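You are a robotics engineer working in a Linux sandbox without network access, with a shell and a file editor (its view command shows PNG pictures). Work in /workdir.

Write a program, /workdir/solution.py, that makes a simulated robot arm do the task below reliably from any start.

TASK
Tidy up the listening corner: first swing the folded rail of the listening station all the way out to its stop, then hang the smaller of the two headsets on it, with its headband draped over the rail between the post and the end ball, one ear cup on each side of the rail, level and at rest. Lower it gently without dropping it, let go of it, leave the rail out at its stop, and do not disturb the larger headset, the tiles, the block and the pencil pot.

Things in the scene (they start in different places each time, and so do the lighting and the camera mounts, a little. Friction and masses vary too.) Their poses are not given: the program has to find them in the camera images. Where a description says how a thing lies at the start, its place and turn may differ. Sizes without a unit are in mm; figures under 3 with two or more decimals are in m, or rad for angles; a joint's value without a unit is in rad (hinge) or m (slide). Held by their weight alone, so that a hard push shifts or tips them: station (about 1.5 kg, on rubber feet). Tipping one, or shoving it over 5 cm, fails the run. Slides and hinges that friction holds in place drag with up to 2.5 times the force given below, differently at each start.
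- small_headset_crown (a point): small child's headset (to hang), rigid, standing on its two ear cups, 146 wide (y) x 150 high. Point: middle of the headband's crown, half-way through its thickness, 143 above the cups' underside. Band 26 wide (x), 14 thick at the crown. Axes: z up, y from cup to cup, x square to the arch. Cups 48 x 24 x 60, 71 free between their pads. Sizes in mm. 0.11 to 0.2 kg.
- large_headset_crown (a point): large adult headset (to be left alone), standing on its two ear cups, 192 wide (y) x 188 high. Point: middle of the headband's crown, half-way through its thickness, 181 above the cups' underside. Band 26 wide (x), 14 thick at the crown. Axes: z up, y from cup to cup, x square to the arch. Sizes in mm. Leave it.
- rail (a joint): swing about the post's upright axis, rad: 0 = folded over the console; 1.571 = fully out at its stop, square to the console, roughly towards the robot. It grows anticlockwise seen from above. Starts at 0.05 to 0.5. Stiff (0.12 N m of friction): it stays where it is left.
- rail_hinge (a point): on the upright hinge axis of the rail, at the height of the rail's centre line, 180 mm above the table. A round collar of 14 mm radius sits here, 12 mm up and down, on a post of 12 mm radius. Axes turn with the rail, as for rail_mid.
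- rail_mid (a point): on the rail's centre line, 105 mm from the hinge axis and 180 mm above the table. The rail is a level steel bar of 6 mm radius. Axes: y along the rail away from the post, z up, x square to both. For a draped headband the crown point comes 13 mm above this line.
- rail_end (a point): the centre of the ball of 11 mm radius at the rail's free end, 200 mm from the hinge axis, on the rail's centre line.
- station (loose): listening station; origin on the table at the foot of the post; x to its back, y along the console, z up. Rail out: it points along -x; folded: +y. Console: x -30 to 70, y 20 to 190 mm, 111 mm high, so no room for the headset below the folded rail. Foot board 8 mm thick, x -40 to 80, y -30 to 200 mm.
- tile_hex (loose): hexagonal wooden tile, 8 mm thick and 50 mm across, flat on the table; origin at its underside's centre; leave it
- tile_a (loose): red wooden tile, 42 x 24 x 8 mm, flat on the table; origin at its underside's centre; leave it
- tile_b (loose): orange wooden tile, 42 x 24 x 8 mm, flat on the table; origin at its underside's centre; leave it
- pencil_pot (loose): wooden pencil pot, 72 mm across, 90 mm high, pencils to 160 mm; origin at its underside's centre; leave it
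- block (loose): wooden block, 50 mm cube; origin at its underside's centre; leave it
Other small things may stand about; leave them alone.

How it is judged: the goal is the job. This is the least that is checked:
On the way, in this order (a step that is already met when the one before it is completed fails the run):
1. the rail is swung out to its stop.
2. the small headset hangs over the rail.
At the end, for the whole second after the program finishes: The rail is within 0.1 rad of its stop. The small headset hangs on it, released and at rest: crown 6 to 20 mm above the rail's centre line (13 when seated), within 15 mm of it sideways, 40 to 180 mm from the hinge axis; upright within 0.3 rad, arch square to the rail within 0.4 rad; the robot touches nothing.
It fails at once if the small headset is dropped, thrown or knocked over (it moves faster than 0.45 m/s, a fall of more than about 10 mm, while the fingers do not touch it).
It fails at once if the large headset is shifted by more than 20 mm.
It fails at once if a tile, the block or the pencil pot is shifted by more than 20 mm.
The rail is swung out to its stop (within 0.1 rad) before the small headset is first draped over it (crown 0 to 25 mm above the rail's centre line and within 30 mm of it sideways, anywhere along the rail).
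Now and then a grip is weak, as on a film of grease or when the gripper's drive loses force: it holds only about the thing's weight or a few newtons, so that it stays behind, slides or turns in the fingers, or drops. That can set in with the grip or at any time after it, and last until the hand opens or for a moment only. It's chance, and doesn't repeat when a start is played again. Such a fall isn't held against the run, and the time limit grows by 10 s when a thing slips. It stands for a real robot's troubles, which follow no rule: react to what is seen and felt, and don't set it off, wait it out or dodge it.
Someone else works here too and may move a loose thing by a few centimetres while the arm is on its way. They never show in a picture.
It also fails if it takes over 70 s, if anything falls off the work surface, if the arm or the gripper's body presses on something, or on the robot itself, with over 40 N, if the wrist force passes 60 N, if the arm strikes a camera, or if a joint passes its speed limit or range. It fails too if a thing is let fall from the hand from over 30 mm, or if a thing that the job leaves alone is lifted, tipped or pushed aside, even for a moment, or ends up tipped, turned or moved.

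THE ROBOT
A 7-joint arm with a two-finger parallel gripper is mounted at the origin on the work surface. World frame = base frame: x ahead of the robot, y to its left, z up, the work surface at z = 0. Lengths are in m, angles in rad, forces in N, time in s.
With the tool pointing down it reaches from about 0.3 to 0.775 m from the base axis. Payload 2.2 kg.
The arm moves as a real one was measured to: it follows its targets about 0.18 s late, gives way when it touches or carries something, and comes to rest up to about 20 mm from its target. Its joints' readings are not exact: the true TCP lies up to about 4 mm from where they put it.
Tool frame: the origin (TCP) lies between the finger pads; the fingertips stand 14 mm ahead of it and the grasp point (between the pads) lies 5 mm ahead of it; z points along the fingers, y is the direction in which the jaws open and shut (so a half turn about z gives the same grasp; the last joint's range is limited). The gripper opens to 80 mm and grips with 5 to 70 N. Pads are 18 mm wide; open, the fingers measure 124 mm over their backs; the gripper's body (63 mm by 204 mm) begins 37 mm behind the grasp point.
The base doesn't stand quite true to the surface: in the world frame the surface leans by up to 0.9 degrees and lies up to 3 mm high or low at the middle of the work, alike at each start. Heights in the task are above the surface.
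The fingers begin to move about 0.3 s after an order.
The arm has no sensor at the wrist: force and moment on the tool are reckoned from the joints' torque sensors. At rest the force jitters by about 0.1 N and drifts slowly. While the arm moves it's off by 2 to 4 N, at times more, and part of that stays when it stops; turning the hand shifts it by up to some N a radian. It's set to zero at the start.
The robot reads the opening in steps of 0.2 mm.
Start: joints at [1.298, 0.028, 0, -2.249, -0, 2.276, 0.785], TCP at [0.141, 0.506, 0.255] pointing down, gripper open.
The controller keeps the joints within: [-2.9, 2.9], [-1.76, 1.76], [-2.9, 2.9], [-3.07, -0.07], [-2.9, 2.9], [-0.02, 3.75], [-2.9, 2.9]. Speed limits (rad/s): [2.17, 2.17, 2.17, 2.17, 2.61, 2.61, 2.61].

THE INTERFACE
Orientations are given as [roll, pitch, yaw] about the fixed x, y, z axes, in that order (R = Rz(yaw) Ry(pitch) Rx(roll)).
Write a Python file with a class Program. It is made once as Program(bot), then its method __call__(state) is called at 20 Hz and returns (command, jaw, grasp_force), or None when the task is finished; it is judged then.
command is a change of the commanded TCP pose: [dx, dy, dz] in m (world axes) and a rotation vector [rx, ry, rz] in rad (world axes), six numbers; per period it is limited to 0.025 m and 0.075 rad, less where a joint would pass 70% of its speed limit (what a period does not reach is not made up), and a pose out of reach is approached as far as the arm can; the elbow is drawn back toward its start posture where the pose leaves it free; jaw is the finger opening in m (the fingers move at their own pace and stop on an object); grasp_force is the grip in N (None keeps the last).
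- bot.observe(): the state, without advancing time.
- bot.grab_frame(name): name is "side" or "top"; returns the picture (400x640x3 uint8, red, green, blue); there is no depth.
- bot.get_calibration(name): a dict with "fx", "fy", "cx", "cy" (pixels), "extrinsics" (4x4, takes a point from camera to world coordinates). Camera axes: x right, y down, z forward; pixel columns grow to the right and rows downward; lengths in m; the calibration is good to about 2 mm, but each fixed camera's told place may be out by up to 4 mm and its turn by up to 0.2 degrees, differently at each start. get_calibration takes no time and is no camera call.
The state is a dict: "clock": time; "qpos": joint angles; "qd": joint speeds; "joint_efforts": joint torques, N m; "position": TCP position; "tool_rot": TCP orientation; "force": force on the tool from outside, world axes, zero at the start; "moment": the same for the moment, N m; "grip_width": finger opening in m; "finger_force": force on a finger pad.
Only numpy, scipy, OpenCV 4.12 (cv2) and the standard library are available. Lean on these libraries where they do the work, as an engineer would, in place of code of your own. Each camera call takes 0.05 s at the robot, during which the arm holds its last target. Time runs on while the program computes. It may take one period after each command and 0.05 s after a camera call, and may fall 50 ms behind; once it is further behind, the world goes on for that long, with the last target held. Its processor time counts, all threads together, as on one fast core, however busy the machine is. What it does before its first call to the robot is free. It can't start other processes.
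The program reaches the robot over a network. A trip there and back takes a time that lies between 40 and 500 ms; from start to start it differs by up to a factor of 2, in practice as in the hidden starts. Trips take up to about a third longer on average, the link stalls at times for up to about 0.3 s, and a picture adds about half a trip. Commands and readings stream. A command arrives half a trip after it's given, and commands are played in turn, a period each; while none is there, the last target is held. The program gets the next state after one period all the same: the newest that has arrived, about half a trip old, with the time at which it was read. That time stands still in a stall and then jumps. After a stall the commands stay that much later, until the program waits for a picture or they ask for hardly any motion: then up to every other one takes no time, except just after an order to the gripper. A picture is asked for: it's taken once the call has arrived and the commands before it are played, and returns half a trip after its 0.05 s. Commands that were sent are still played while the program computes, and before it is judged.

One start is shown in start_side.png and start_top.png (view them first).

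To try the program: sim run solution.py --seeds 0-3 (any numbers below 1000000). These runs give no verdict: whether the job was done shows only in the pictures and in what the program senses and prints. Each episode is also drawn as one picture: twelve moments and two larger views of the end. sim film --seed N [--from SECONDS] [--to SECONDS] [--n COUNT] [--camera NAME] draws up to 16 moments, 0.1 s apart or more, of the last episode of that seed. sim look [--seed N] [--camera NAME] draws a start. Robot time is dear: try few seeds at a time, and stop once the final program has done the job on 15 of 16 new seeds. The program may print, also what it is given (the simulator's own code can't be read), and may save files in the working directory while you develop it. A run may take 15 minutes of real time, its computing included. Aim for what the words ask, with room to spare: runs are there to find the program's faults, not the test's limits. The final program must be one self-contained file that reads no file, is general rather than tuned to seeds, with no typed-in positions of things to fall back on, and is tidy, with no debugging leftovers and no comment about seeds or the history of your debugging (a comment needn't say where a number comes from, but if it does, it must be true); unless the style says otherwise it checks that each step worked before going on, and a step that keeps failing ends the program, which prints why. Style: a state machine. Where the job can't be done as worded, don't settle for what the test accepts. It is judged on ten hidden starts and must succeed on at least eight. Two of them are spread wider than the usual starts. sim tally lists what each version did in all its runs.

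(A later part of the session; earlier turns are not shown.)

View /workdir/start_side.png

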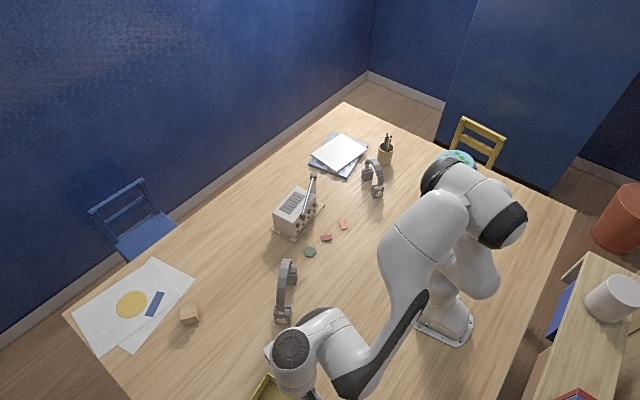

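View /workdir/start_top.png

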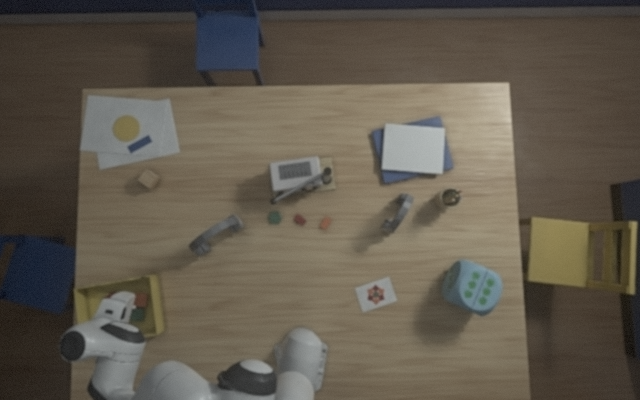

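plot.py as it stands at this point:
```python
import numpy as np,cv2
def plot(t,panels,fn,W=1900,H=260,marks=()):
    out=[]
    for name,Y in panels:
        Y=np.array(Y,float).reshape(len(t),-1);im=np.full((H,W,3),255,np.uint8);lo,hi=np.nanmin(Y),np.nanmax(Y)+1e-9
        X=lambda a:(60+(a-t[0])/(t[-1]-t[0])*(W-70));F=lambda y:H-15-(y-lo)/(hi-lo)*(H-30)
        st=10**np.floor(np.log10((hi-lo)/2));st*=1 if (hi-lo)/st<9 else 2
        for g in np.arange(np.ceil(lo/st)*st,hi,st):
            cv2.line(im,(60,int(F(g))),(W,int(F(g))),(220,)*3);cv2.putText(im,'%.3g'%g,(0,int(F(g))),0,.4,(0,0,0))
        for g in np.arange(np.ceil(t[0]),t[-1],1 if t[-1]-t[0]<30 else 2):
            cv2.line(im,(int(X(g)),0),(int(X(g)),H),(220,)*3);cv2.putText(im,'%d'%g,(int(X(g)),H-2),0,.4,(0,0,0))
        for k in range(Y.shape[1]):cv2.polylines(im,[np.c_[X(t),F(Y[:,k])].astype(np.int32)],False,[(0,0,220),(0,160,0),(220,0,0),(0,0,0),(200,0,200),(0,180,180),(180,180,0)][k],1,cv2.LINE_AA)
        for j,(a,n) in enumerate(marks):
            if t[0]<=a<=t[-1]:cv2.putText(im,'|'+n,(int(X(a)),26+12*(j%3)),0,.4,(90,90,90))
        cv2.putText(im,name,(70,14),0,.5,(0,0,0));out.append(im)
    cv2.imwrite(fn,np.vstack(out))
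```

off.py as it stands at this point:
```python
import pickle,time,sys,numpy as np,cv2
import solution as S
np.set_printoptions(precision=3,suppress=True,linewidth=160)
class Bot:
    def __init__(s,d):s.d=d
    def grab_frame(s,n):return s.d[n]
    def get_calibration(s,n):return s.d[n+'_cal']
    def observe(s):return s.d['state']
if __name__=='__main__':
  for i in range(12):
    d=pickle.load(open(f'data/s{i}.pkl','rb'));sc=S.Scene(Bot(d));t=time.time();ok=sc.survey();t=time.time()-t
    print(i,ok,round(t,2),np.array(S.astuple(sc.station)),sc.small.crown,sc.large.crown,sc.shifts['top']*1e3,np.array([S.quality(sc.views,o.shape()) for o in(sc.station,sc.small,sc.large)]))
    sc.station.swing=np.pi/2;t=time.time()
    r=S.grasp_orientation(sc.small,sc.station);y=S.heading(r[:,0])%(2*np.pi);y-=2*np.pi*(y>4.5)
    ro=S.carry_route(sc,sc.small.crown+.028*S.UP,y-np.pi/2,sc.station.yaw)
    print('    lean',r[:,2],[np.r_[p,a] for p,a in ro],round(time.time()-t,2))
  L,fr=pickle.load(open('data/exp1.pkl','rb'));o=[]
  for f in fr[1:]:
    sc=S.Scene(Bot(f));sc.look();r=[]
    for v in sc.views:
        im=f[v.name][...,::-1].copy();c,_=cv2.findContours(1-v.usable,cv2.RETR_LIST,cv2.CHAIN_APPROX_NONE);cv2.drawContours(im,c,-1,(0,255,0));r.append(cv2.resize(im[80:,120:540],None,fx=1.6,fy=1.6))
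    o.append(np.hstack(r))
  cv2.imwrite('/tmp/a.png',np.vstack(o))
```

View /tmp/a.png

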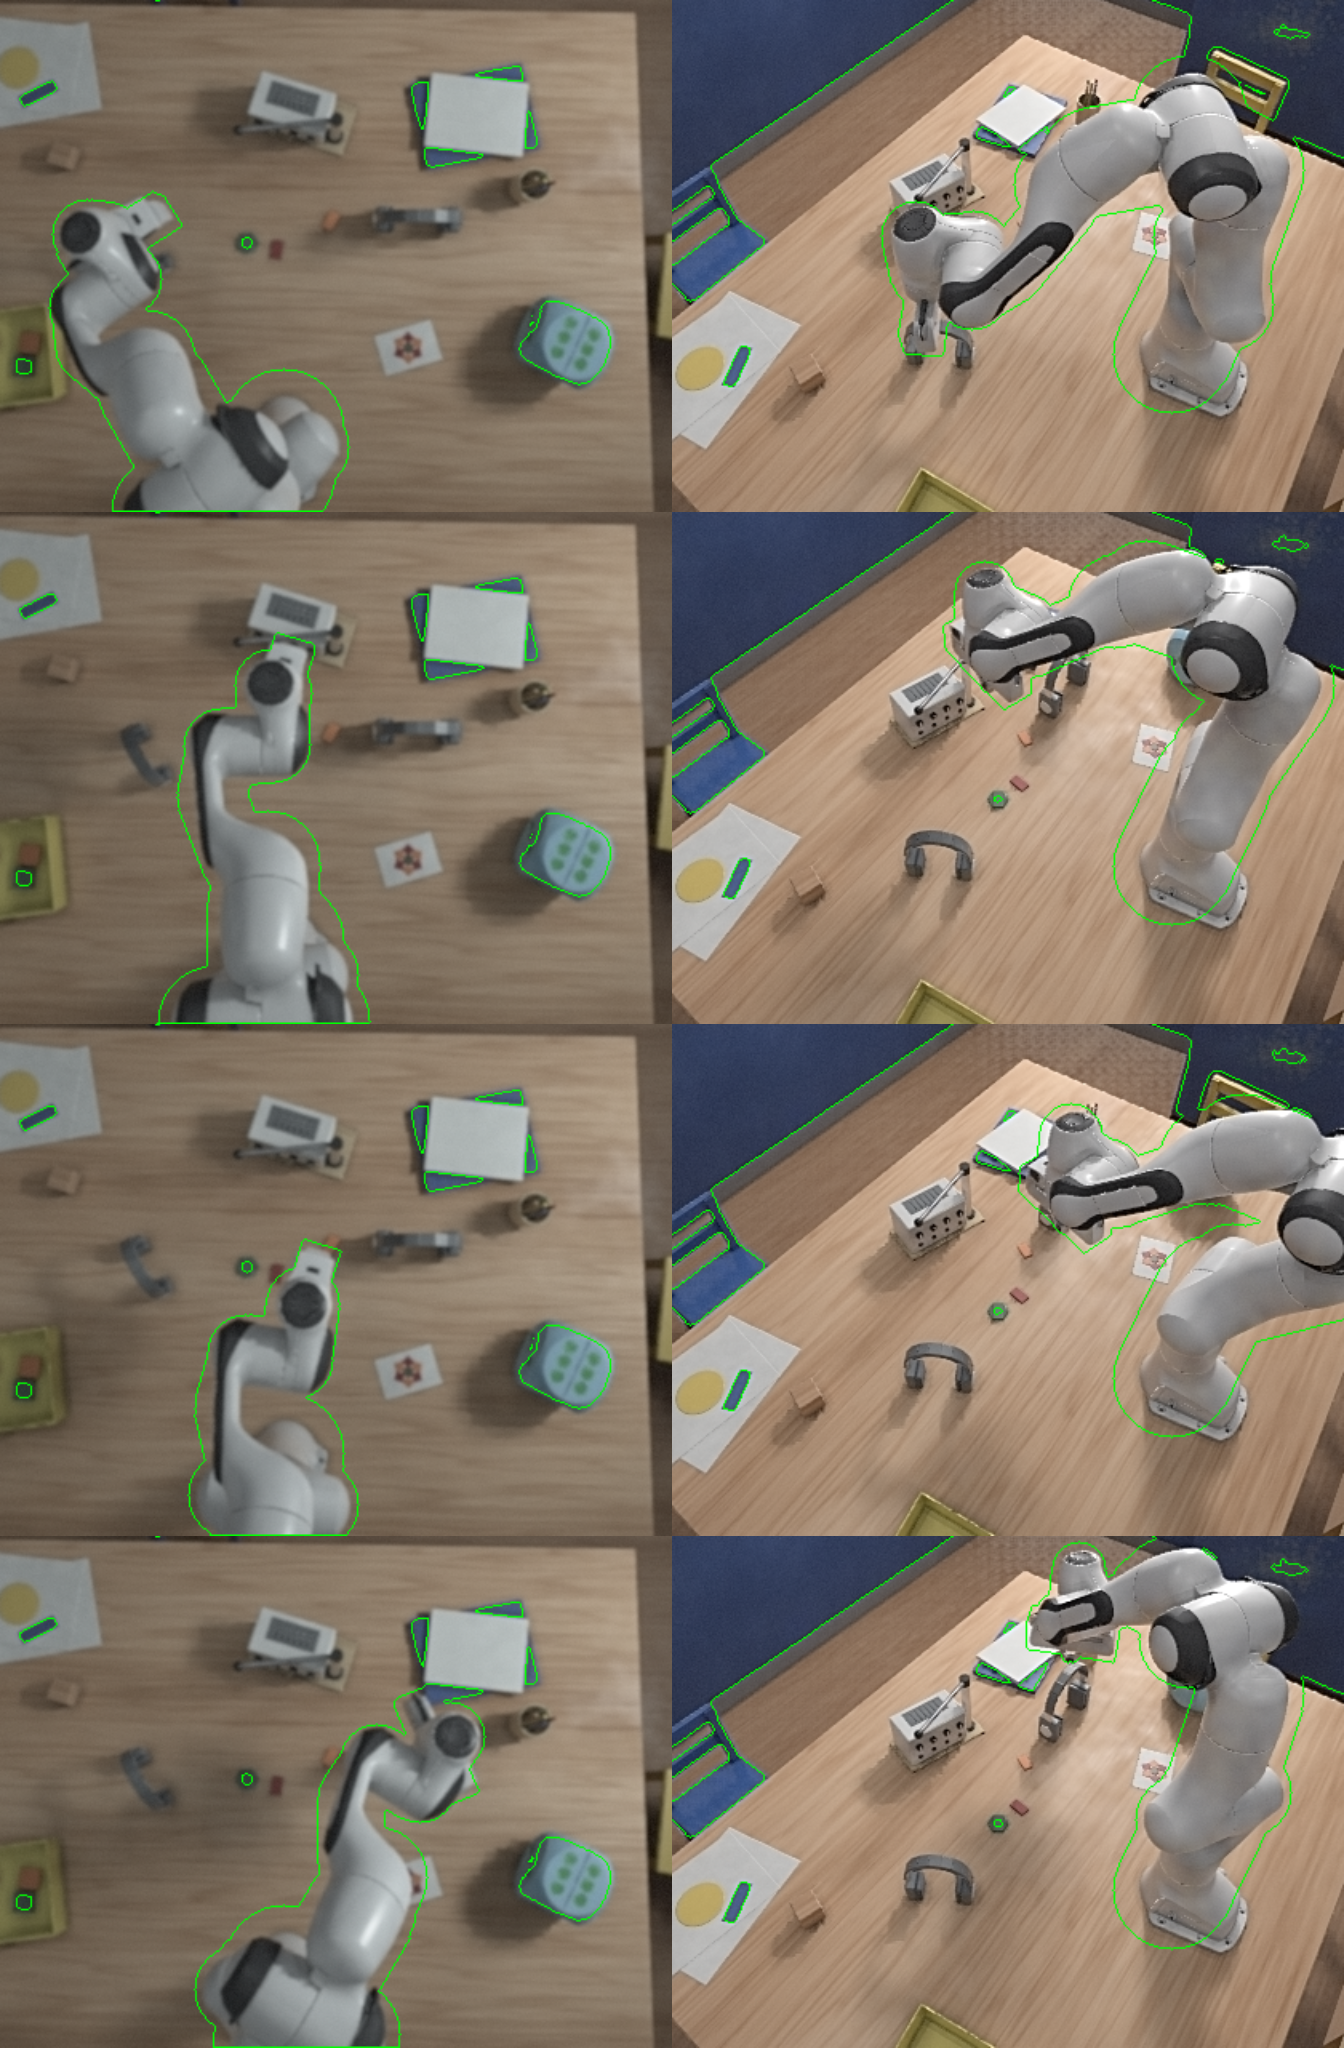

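```bash
cd /workdir; mkdir -p logs; cat > devtail.py <<'E'

import pickle
np.set_printoptions(precision=4,suppress=True,linewidth=170)
_P=Program
class _Bot:
    def __init__(s,b):s.b=b;s.fr=[];s.cur={}
    def grab_frame(s,n):
        s.cur[n]=s.b.grab_frame(n);s.cur[n+'_cal']=s.b.get_calibration(n);return s.cur[n]
    def get_calibration(s,n):return s.b.get_calibration(n)
    def observe(s):
        st=s.b.observe();s.fr.append(dict(s.cur,state=st,name=s.p.name));return st
class Program(_P):
    def __init__(s,bot):
        s.b=_Bot(bot);s.b.p=s;super().__init__(s.b);s.log=[];s.marks=[];s.name=''
        for n in dir(_P):
            f=getattr(_P,n)
            if callable(f) and n in STATES: setattr(s,n,s.wrap(n,f))
    def wrap(s,n,f):
        def g():
            s.name=n;s.marks.append((s.arm.clock,n));s.t0=s.arm.clock
            return (yield from f(s))
        g.__name__=n;return g
    def hook(s,r):return r
    def __call__(s,st):
        try:r=super().__call__(st)
        except Exception:
            import traceback;print(traceback.format_exc());r=None
        if s.b.fr:
            sc=s.scene;f=s.b.fr[-1]
            if 'res' not in f and sc.small is not None:
                f['res']=dict(station=astuple(sc.station),small=(sc.small.crown,sc.small.rot),large=(sc.large.crown,sc.large.rot),shifts=sc.shifts,grip=s.grip,tz=s.table_z)
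        s.log.append(dict(st,ref=s.arm.pos,trim=s.arm.trim.copy(),name=s.name))
        if r is not None:r=s.hook(r)
        if r is None or len(s.log)%100==0:
            n='%06d'%(int(s.b.fr[0]['top'].sum())%1000000)
            pickle.dump((s.log,s.marks,s.b.fr),open(f'logs/{n}.pkl','wb'))
            if r is None:print('LOG',n,' '.join('%s@%.1f'%(b[:7],a) for a,b in s.marks),'tz %.1f'%(s.table_z*1e3))
            elif len(s.log)==100:print('LOG',n)
        return r
STATES='survey approach_rail swing_rail inspect touch_crown grasp carry line_up lower release verify back_off recover stand_up set_down'.split()
E
cat > dev.sh <<'E'
cd /workdir; cat solution.py devtail.py $2 > dev.py; sim run dev.py --seeds $1 | tee /tmp/last.txt
python3 - <<'P'
import re,os
for m in re.finditer(r'seed (\d+):(?:(?!\nseed \d+:).)*?LOG (\d+)',open('/tmp/last.txt').read(),re.S):os.replace(f'logs/{m[2]}.pkl',f'logs/s{m[1]}.pkl')
P
E
cat > pl.py <<'E'
import sys,pickle
from plot import *
L,M,fr=pickle.load(open(f'logs/s{sys.argv[1]}.pkl','rb'))
if len(sys.argv)>2:L=[l for l in L if float(sys.argv[2])<l['clock']<float(sys.argv[3])]
g=lambda k:np.array([l[k] for l in L]);t=g('clock')
plot(t,[('pos',g('position')),('err mm',np.clip((g('position')-g('ref'))*1e3,-10,10)),('trim',g('trim')[:,:3]*1e3),('force',g('force')),('grip',np.c_[g('grip_width')*1e3,g('finger_force')]),('q',g('qpos'))],'/tmp/a.png',marks=M)
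E
time bash dev.sh 0; python3 pl.py 0
```

View /tmp/a.png

```text
seed 0: ran (38.53 s, 0.8 s of it while the program computed)
  peaks (forces smoothed over 0.04 s; joint_speed as a share of its limit): {'wrist_N': 4.33, 'joint_speed': 0.48}
  printed:
    LOG 924647
    35.225 [-0.0967 -0.0034  0.0163] [ 0.0244 -0.052  -0.0123] 0.5810790874714914 Station(x=np.float64(0.6486091806292837), y=np.float64(-0.10297791010426117), yaw=np.float64(-0.29674933621673527), swing=np.float64(1.5936221921142364))
    35.85 [-0.0969 -0.0032  0.0164] [ 0.0245 -0.0462 -0.0097] 0.5779153930328729 Station(x=np.float64(0.6486091806292837), y=np.float64(-0.10297791010426117), yaw=np.float64(-0.29674933621673527), swing=np.float64(1.5936221921142364))
    36.1917 [-0.0967 -0.0032  0.0162] [ 0.023  -0.0468 -0.0117] 0.580478841736404 Station(x=np.float64(0.6486091806292837), y=np.float64(-0.10297791010426117), yaw=np.float64(-0.29674933621673527), swing=np.float64(1.5936221921142364))
    36.5583 [-0.0966 -0.0033  0.0161] [ 0.0238 -0.0462 -0.0116] 0.5807183202021992 Station(x=np.float64(0.6486091806292837), y=np.float64(-0.10297791010426117), yaw=np.float64(-0.29674933621673527), swing=np.float64(1.5936221921142364))
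    36.9 s: the headset hangs on the rail.
    LOG 924647 survey@0.0 approac@0.0 swing_r@5.8 inspect@10.8 touch_c@13.5 grasp@17.7 carry@22.6 line_up@25.8 lower@30.1 release@32.4 verify@34.2 tz 3.1
seed 0 drawn, picture: /workdir/pics/film_14_0.png
1 run

real	0m31.596s
user	0m0.045s
sys	0m0.021s
```

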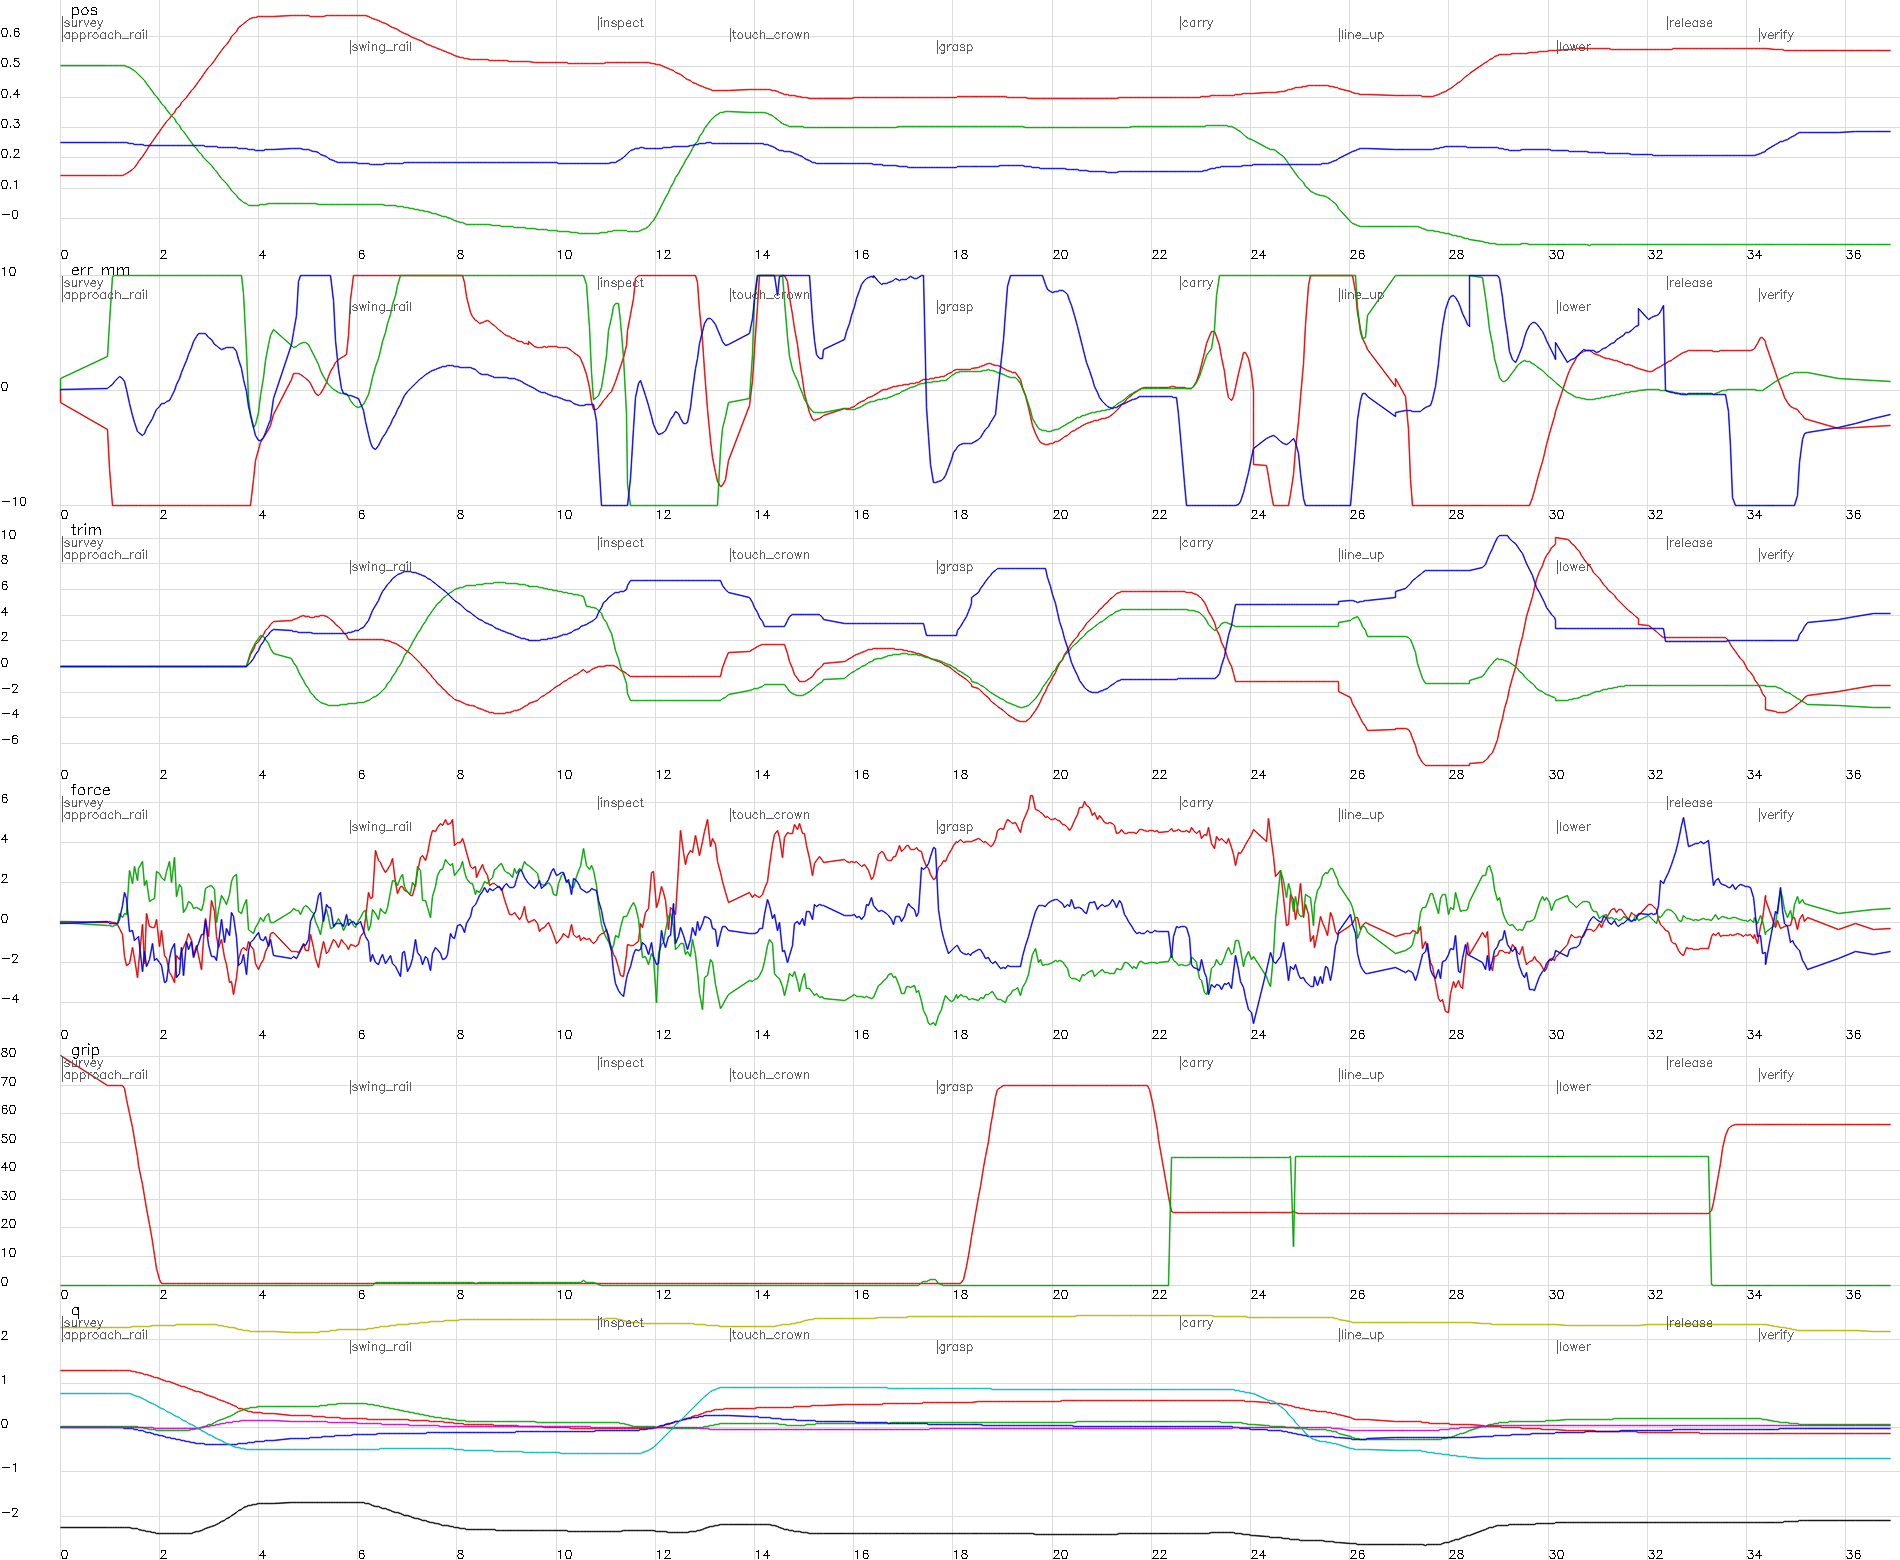

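View /workdir/pics/film_14_0.png

```bash
cd /workdir; cat > pr.py <<'E'
import sys,pickle,numpy as np
np.set_printoptions(precision=1,suppress=True,linewidth=170,floatmode='fixed')
L,M,fr=pickle.load(open(f'logs/s{sys.argv[1]}.pkl','rb'))
a=list(map(float,sys.argv[2:]))
for lo,hi in zip(a[::2],a[1::2]):
  for l in [l for l in L if lo<l['clock']<hi][::1 if hi-lo<1.1 else 2]:print('%.2f'%l['clock'],l['name'][:5],l['position']*1e3,(l['position']-l['ref'])*1e3,l['force'],'ff %.2f w %.1f'%(l['finger_force'],l['grip_width']*1e3))
  print()
E
python3 pr.py 0 9.3 11.1 17 17.9 24.6 25.05 31.8 33.6
```

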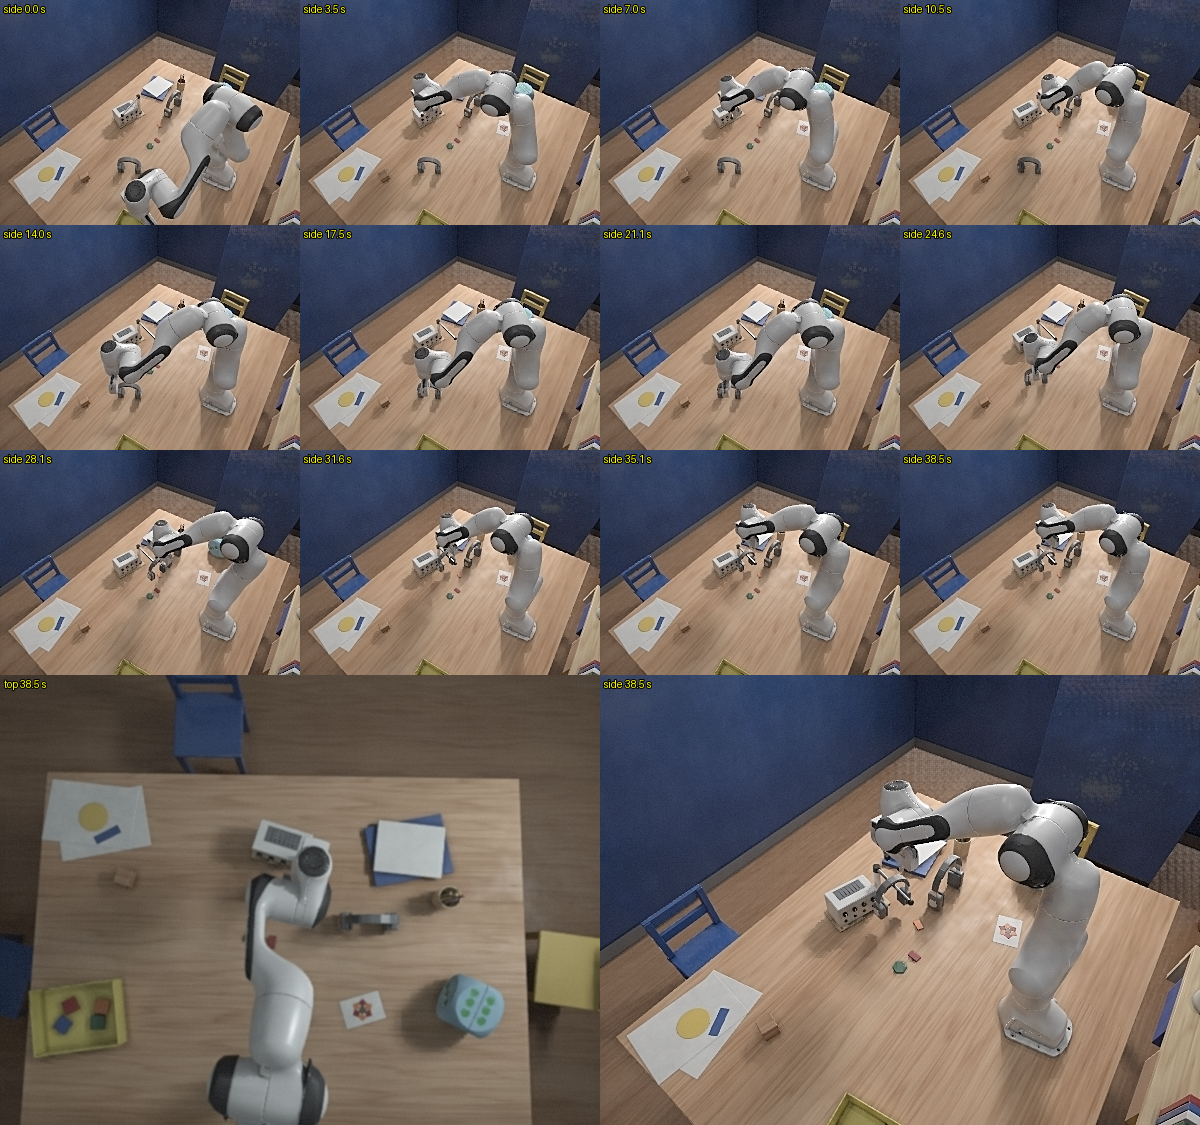

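```text
9.36 swing [516.8 -30.5 184.6] [ 4.1 17.4  0.6] [0.8 3.1 2.3] ff 0.79 w 0.5
9.45 swing [516.2 -31.8 184.4] [ 4.0 17.6  0.4] [0.0 2.9 2.0] ff 0.80 w 0.5
9.56 swing [515.6 -33.4 184.1] [ 3.8 17.6  0.1] [0.2 2.6 1.7] ff 0.81 w 0.5
9.67 swing [515.0 -35.0 183.9] [ 3.7 17.6 -0.1] [-0.4  2.0  2.1] ff 0.82 w 0.5
9.76 swing [514.6 -36.1 183.8] [ 3.7 17.9 -0.2] [-0.3  1.9  1.9] ff 0.82 w 0.5
9.85 swing [514.2 -37.4 183.6] [ 3.8 18.2 -0.4] [0.0 2.0 2.2] ff 0.83 w 0.5
9.96 swing [513.7 -38.9 183.5] [ 3.7 18.2 -0.5] [-0.6  1.4  2.7] ff 0.84 w 0.5
10.06 swing [513.2 -40.5 183.3] [ 3.7 18.2 -0.7] [-0.9  2.0  2.4] ff 0.84 w 0.5
10.16 swing [512.7 -42.0 183.2] [ 3.7 18.1 -0.8] [-0.5  2.5  2.5] ff 0.84 w 0.5
10.26 swing [512.3 -43.6 183.1] [ 3.6 17.7 -0.9] [-0.7  2.0  2.2] ff 0.84 w 0.5
10.36 swing [511.9 -45.3 182.9] [ 3.3 16.1 -1.1] [-0.6  1.8  2.2] ff 0.84 w 0.5
10.47 swing [511.5 -47.0 182.7] [ 2.9 14.4 -1.3] [-0.6  2.7  1.9] ff 0.85 w 0.5
10.56 swing [511.2 -48.0 182.7] [ 2.2 11.9 -1.3] [-0.7  3.7  1.6] ff 1.53 w 0.5
10.67 swing [511.3 -47.8 182.7] [ 0.2  5.4 -1.3] [-0.8  2.7  1.6] ff 0.85 w 0.5
10.76 swing [511.3 -47.8 182.7] [-1.7 -0.8 -1.3] [-1.0  2.6  1.7] ff 0.90 w 0.5
10.86 inspe [511.5 -47.4 182.8] [-1.5 -0.4 -5.7] [-0.7  0.9  1.1] ff 0.15 w 0.5
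10.96 inspe [512.1 -45.7 182.9] [ -0.9   1.3 -16.1] [-0.5 -0.4  0.1] ff 0.00 w 0.5
11.07 inspe [512.6 -41.8 183.1] [ -0.4   5.1 -31.8] [-0.8 -0.9 -0.6] ff 0.00 w 0.5

17.02 touch [399.1 302.1 171.4] [ 0.4 -0.1  9.6] [ 3.7 -3.6  0.3] ff 0.00 w 0.5
17.07 touch [399.2 302.2 170.7] [0.5 0.0 9.6] [ 3.9 -3.2  0.7] ff 0.00 w 0.5
17.11 touch [399.2 302.3 170.2] [0.5 0.1 9.8] [ 3.9 -3.2  1.0] ff 0.00 w 0.5
17.15 touch [399.2 302.4 169.6] [0.5 0.2 9.9] [ 3.6 -3.2  0.8] ff 0.00 w 0.5
17.22 touch [399.3 302.5 168.7] [0.6 0.3 9.7] [ 3.7 -3.1  0.7] ff 0.00 w 0.5
17.27 touch [399.3 302.6 168.0] [0.6 0.4 9.7] [ 3.8 -3.5  0.3] ff 0.00 w 0.5
17.31 touch [399.4 302.6 167.4] [0.7 0.4 9.8] [ 3.6 -3.4  0.5] ff 0.00 w 0.5
17.37 touch [399.5 302.7 167.1] [ 0.8  0.5 10.2] [ 3.6 -3.9  2.8] ff 0.86 w 0.5
17.41 touch [399.6 302.8 167.1] [ 0.9  0.6 10.9] [ 3.2 -4.4  2.7] ff 1.07 w 0.5
17.46 touch [399.6 302.8 167.1] [ 0.9  0.6 -1.5] [ 2.8 -4.7  2.8] ff 1.26 w 0.5
17.51 touch [399.7 302.8 167.1] [ 1.0  0.6 -4.0] [ 2.7 -5.0  3.0] ff 1.47 w 0.5
17.56 touch [399.7 302.9 167.1] [ 1.0  0.7 -6.5] [ 2.4 -5.1  3.3] ff 1.79 w 0.5
17.61 touch [399.7 302.9 167.1] [ 1.0  0.7 -8.0] [ 2.2 -5.0  3.8] ff 2.04 w 0.5
17.66 grasp [399.8 302.9 167.1] [ 1.1  0.8 -8.0] [ 2.2 -5.1  3.7] ff 2.09 w 0.5
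17.71 grasp [399.8 303.0 167.2] [ 1.1  0.8 -7.9] [ 2.8 -4.6  0.7] ff 0.51 w 0.5
17.77 grasp [399.8 303.0 167.3] [ 1.1  0.8 -7.9] [ 2.9 -4.3 -0.3] ff 0.18 w 0.5
17.81 grasp [399.9 303.0 167.4] [ 1.2  0.8 -7.7] [ 3.1 -3.9 -0.7] ff 0.00 w 0.5
17.85 grasp [400.0 303.0 167.7] [ 1.2  0.9 -7.4] [ 3.1 -3.6 -1.1] ff 0.00 w 0.5

24.61 carry [418.2 212.3 178.1] [-12.9 108.9  -4.5] [ 2.6  2.6 -1.7] ff 44.56 w 25.4
24.66 carry [419.9 203.5 177.9] [-12.7 109.3  -4.6] [ 1.3  2.1 -1.0] ff 44.56 w 25.4
24.72 carry [422.4 191.4 177.8] [-11.5 104.8  -4.7] [-0.1  1.3 -2.1] ff 44.56 w 25.4
24.76 carry [424.2 182.1 177.9] [-10.6 101.5  -4.6] [-0.1  2.0 -2.9] ff 44.57 w 25.4
24.81 carry [426.4 170.8 178.0] [-9.1 94.4 -4.5] [ 1.4  1.6 -2.2] ff 45.02 w 25.4
24.86 carry [428.4 159.5 178.3] [-7.4 84.9 -4.2] [ 1.2  0.6 -2.3] ff 13.45 w 25.9
24.91 carry [430.2 148.6 178.6] [-5.2 75.3 -4.5] [ 0.2  1.3 -2.1] ff 45.14 w 25.4
24.97 carry [431.9 136.3 178.8] [-2.7 65.7 -5.5] [ 1.1  0.5 -2.6] ff 45.00 w 25.2
25.00 carry [432.8 129.5 178.9] [-0.7 62.9 -7.2] [ 2.0  0.3 -2.8] ff 45.00 w 25.2

31.82 lower [557.6 -85.7 211.7] [ 1.9 -0.1  5.6] [0.4 0.1 0.5] ff 45.00 w 25.2
31.82 lower [557.6 -85.7 211.7] [ 1.9 -0.1  6.6] [0.4 0.1 0.5] ff 45.00 w 25.2
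32.02 lower [557.3 -85.6 210.1] [1.6 0.1 6.1] [0.9 0.3 0.4] ff 45.00 w 25.2
32.12 lower [557.5 -85.6 209.4] [1.7 0.1 6.4] [0.8 0.1 0.4] ff 45.00 w 25.2
32.23 lower [557.7 -85.6 208.6] [2.0 0.0 6.6] [0.2 0.3 0.9] ff 45.00 w 25.2
32.33 lower [558.0 -85.7 208.4] [ 2.2 -0.1  7.3] [-0.2  0.5  2.0] ff 45.00 w 25.2
32.42 relea [558.2 -85.7 208.3] [ 2.5 -0.1 -0.1] [-0.4  0.7  2.5] ff 45.00 w 25.2
32.52 relea [558.4 -85.8 208.1] [ 2.7 -0.2 -0.2] [-1.0  0.5  3.2] ff 45.00 w 25.2
32.62 relea [558.7 -85.9 208.0] [ 3.0 -0.3 -0.3] [-1.4  0.1  4.1] ff 45.00 w 25.2
32.73 relea [559.0 -86.0 207.9] [ 3.3 -0.3 -0.4] [-1.6  0.4  5.3] ff 45.00 w 25.2
32.83 relea [559.1 -86.0 208.1] [ 3.4 -0.4 -0.3] [-1.3  0.2  3.8] ff 44.99 w 25.2
32.92 relea [559.1 -86.0 208.1] [ 3.4 -0.4 -0.3] [-1.3  0.1  3.9] ff 44.99 w 25.2
33.03 relea [559.1 -86.0 208.0] [ 3.4 -0.4 -0.3] [-1.4  0.1  4.0] ff 44.99 w 25.2
33.13 relea [559.1 -86.0 208.0] [ 3.4 -0.4 -0.3] [-1.3  0.2  4.0] ff 44.99 w 25.2
33.23 relea [559.1 -86.0 208.0] [ 3.4 -0.4 -0.3] [-1.3  0.1  4.1] ff 44.99 w 25.2
33.33 relea [559.1 -86.0 208.0] [ 3.4 -0.4 -0.3] [-0.6  0.3  1.9] ff 0.00 w 28.8
33.43 relea [559.1 -85.8 208.0] [ 3.4 -0.2 -0.4] [-0.5  0.2  2.2] ff 0.00 w 38.6
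33.52 relea [559.1 -85.7 208.0] [ 3.4 -0.1 -0.4] [-0.6  0.3  1.9] ff 0.00 w 47.7
```

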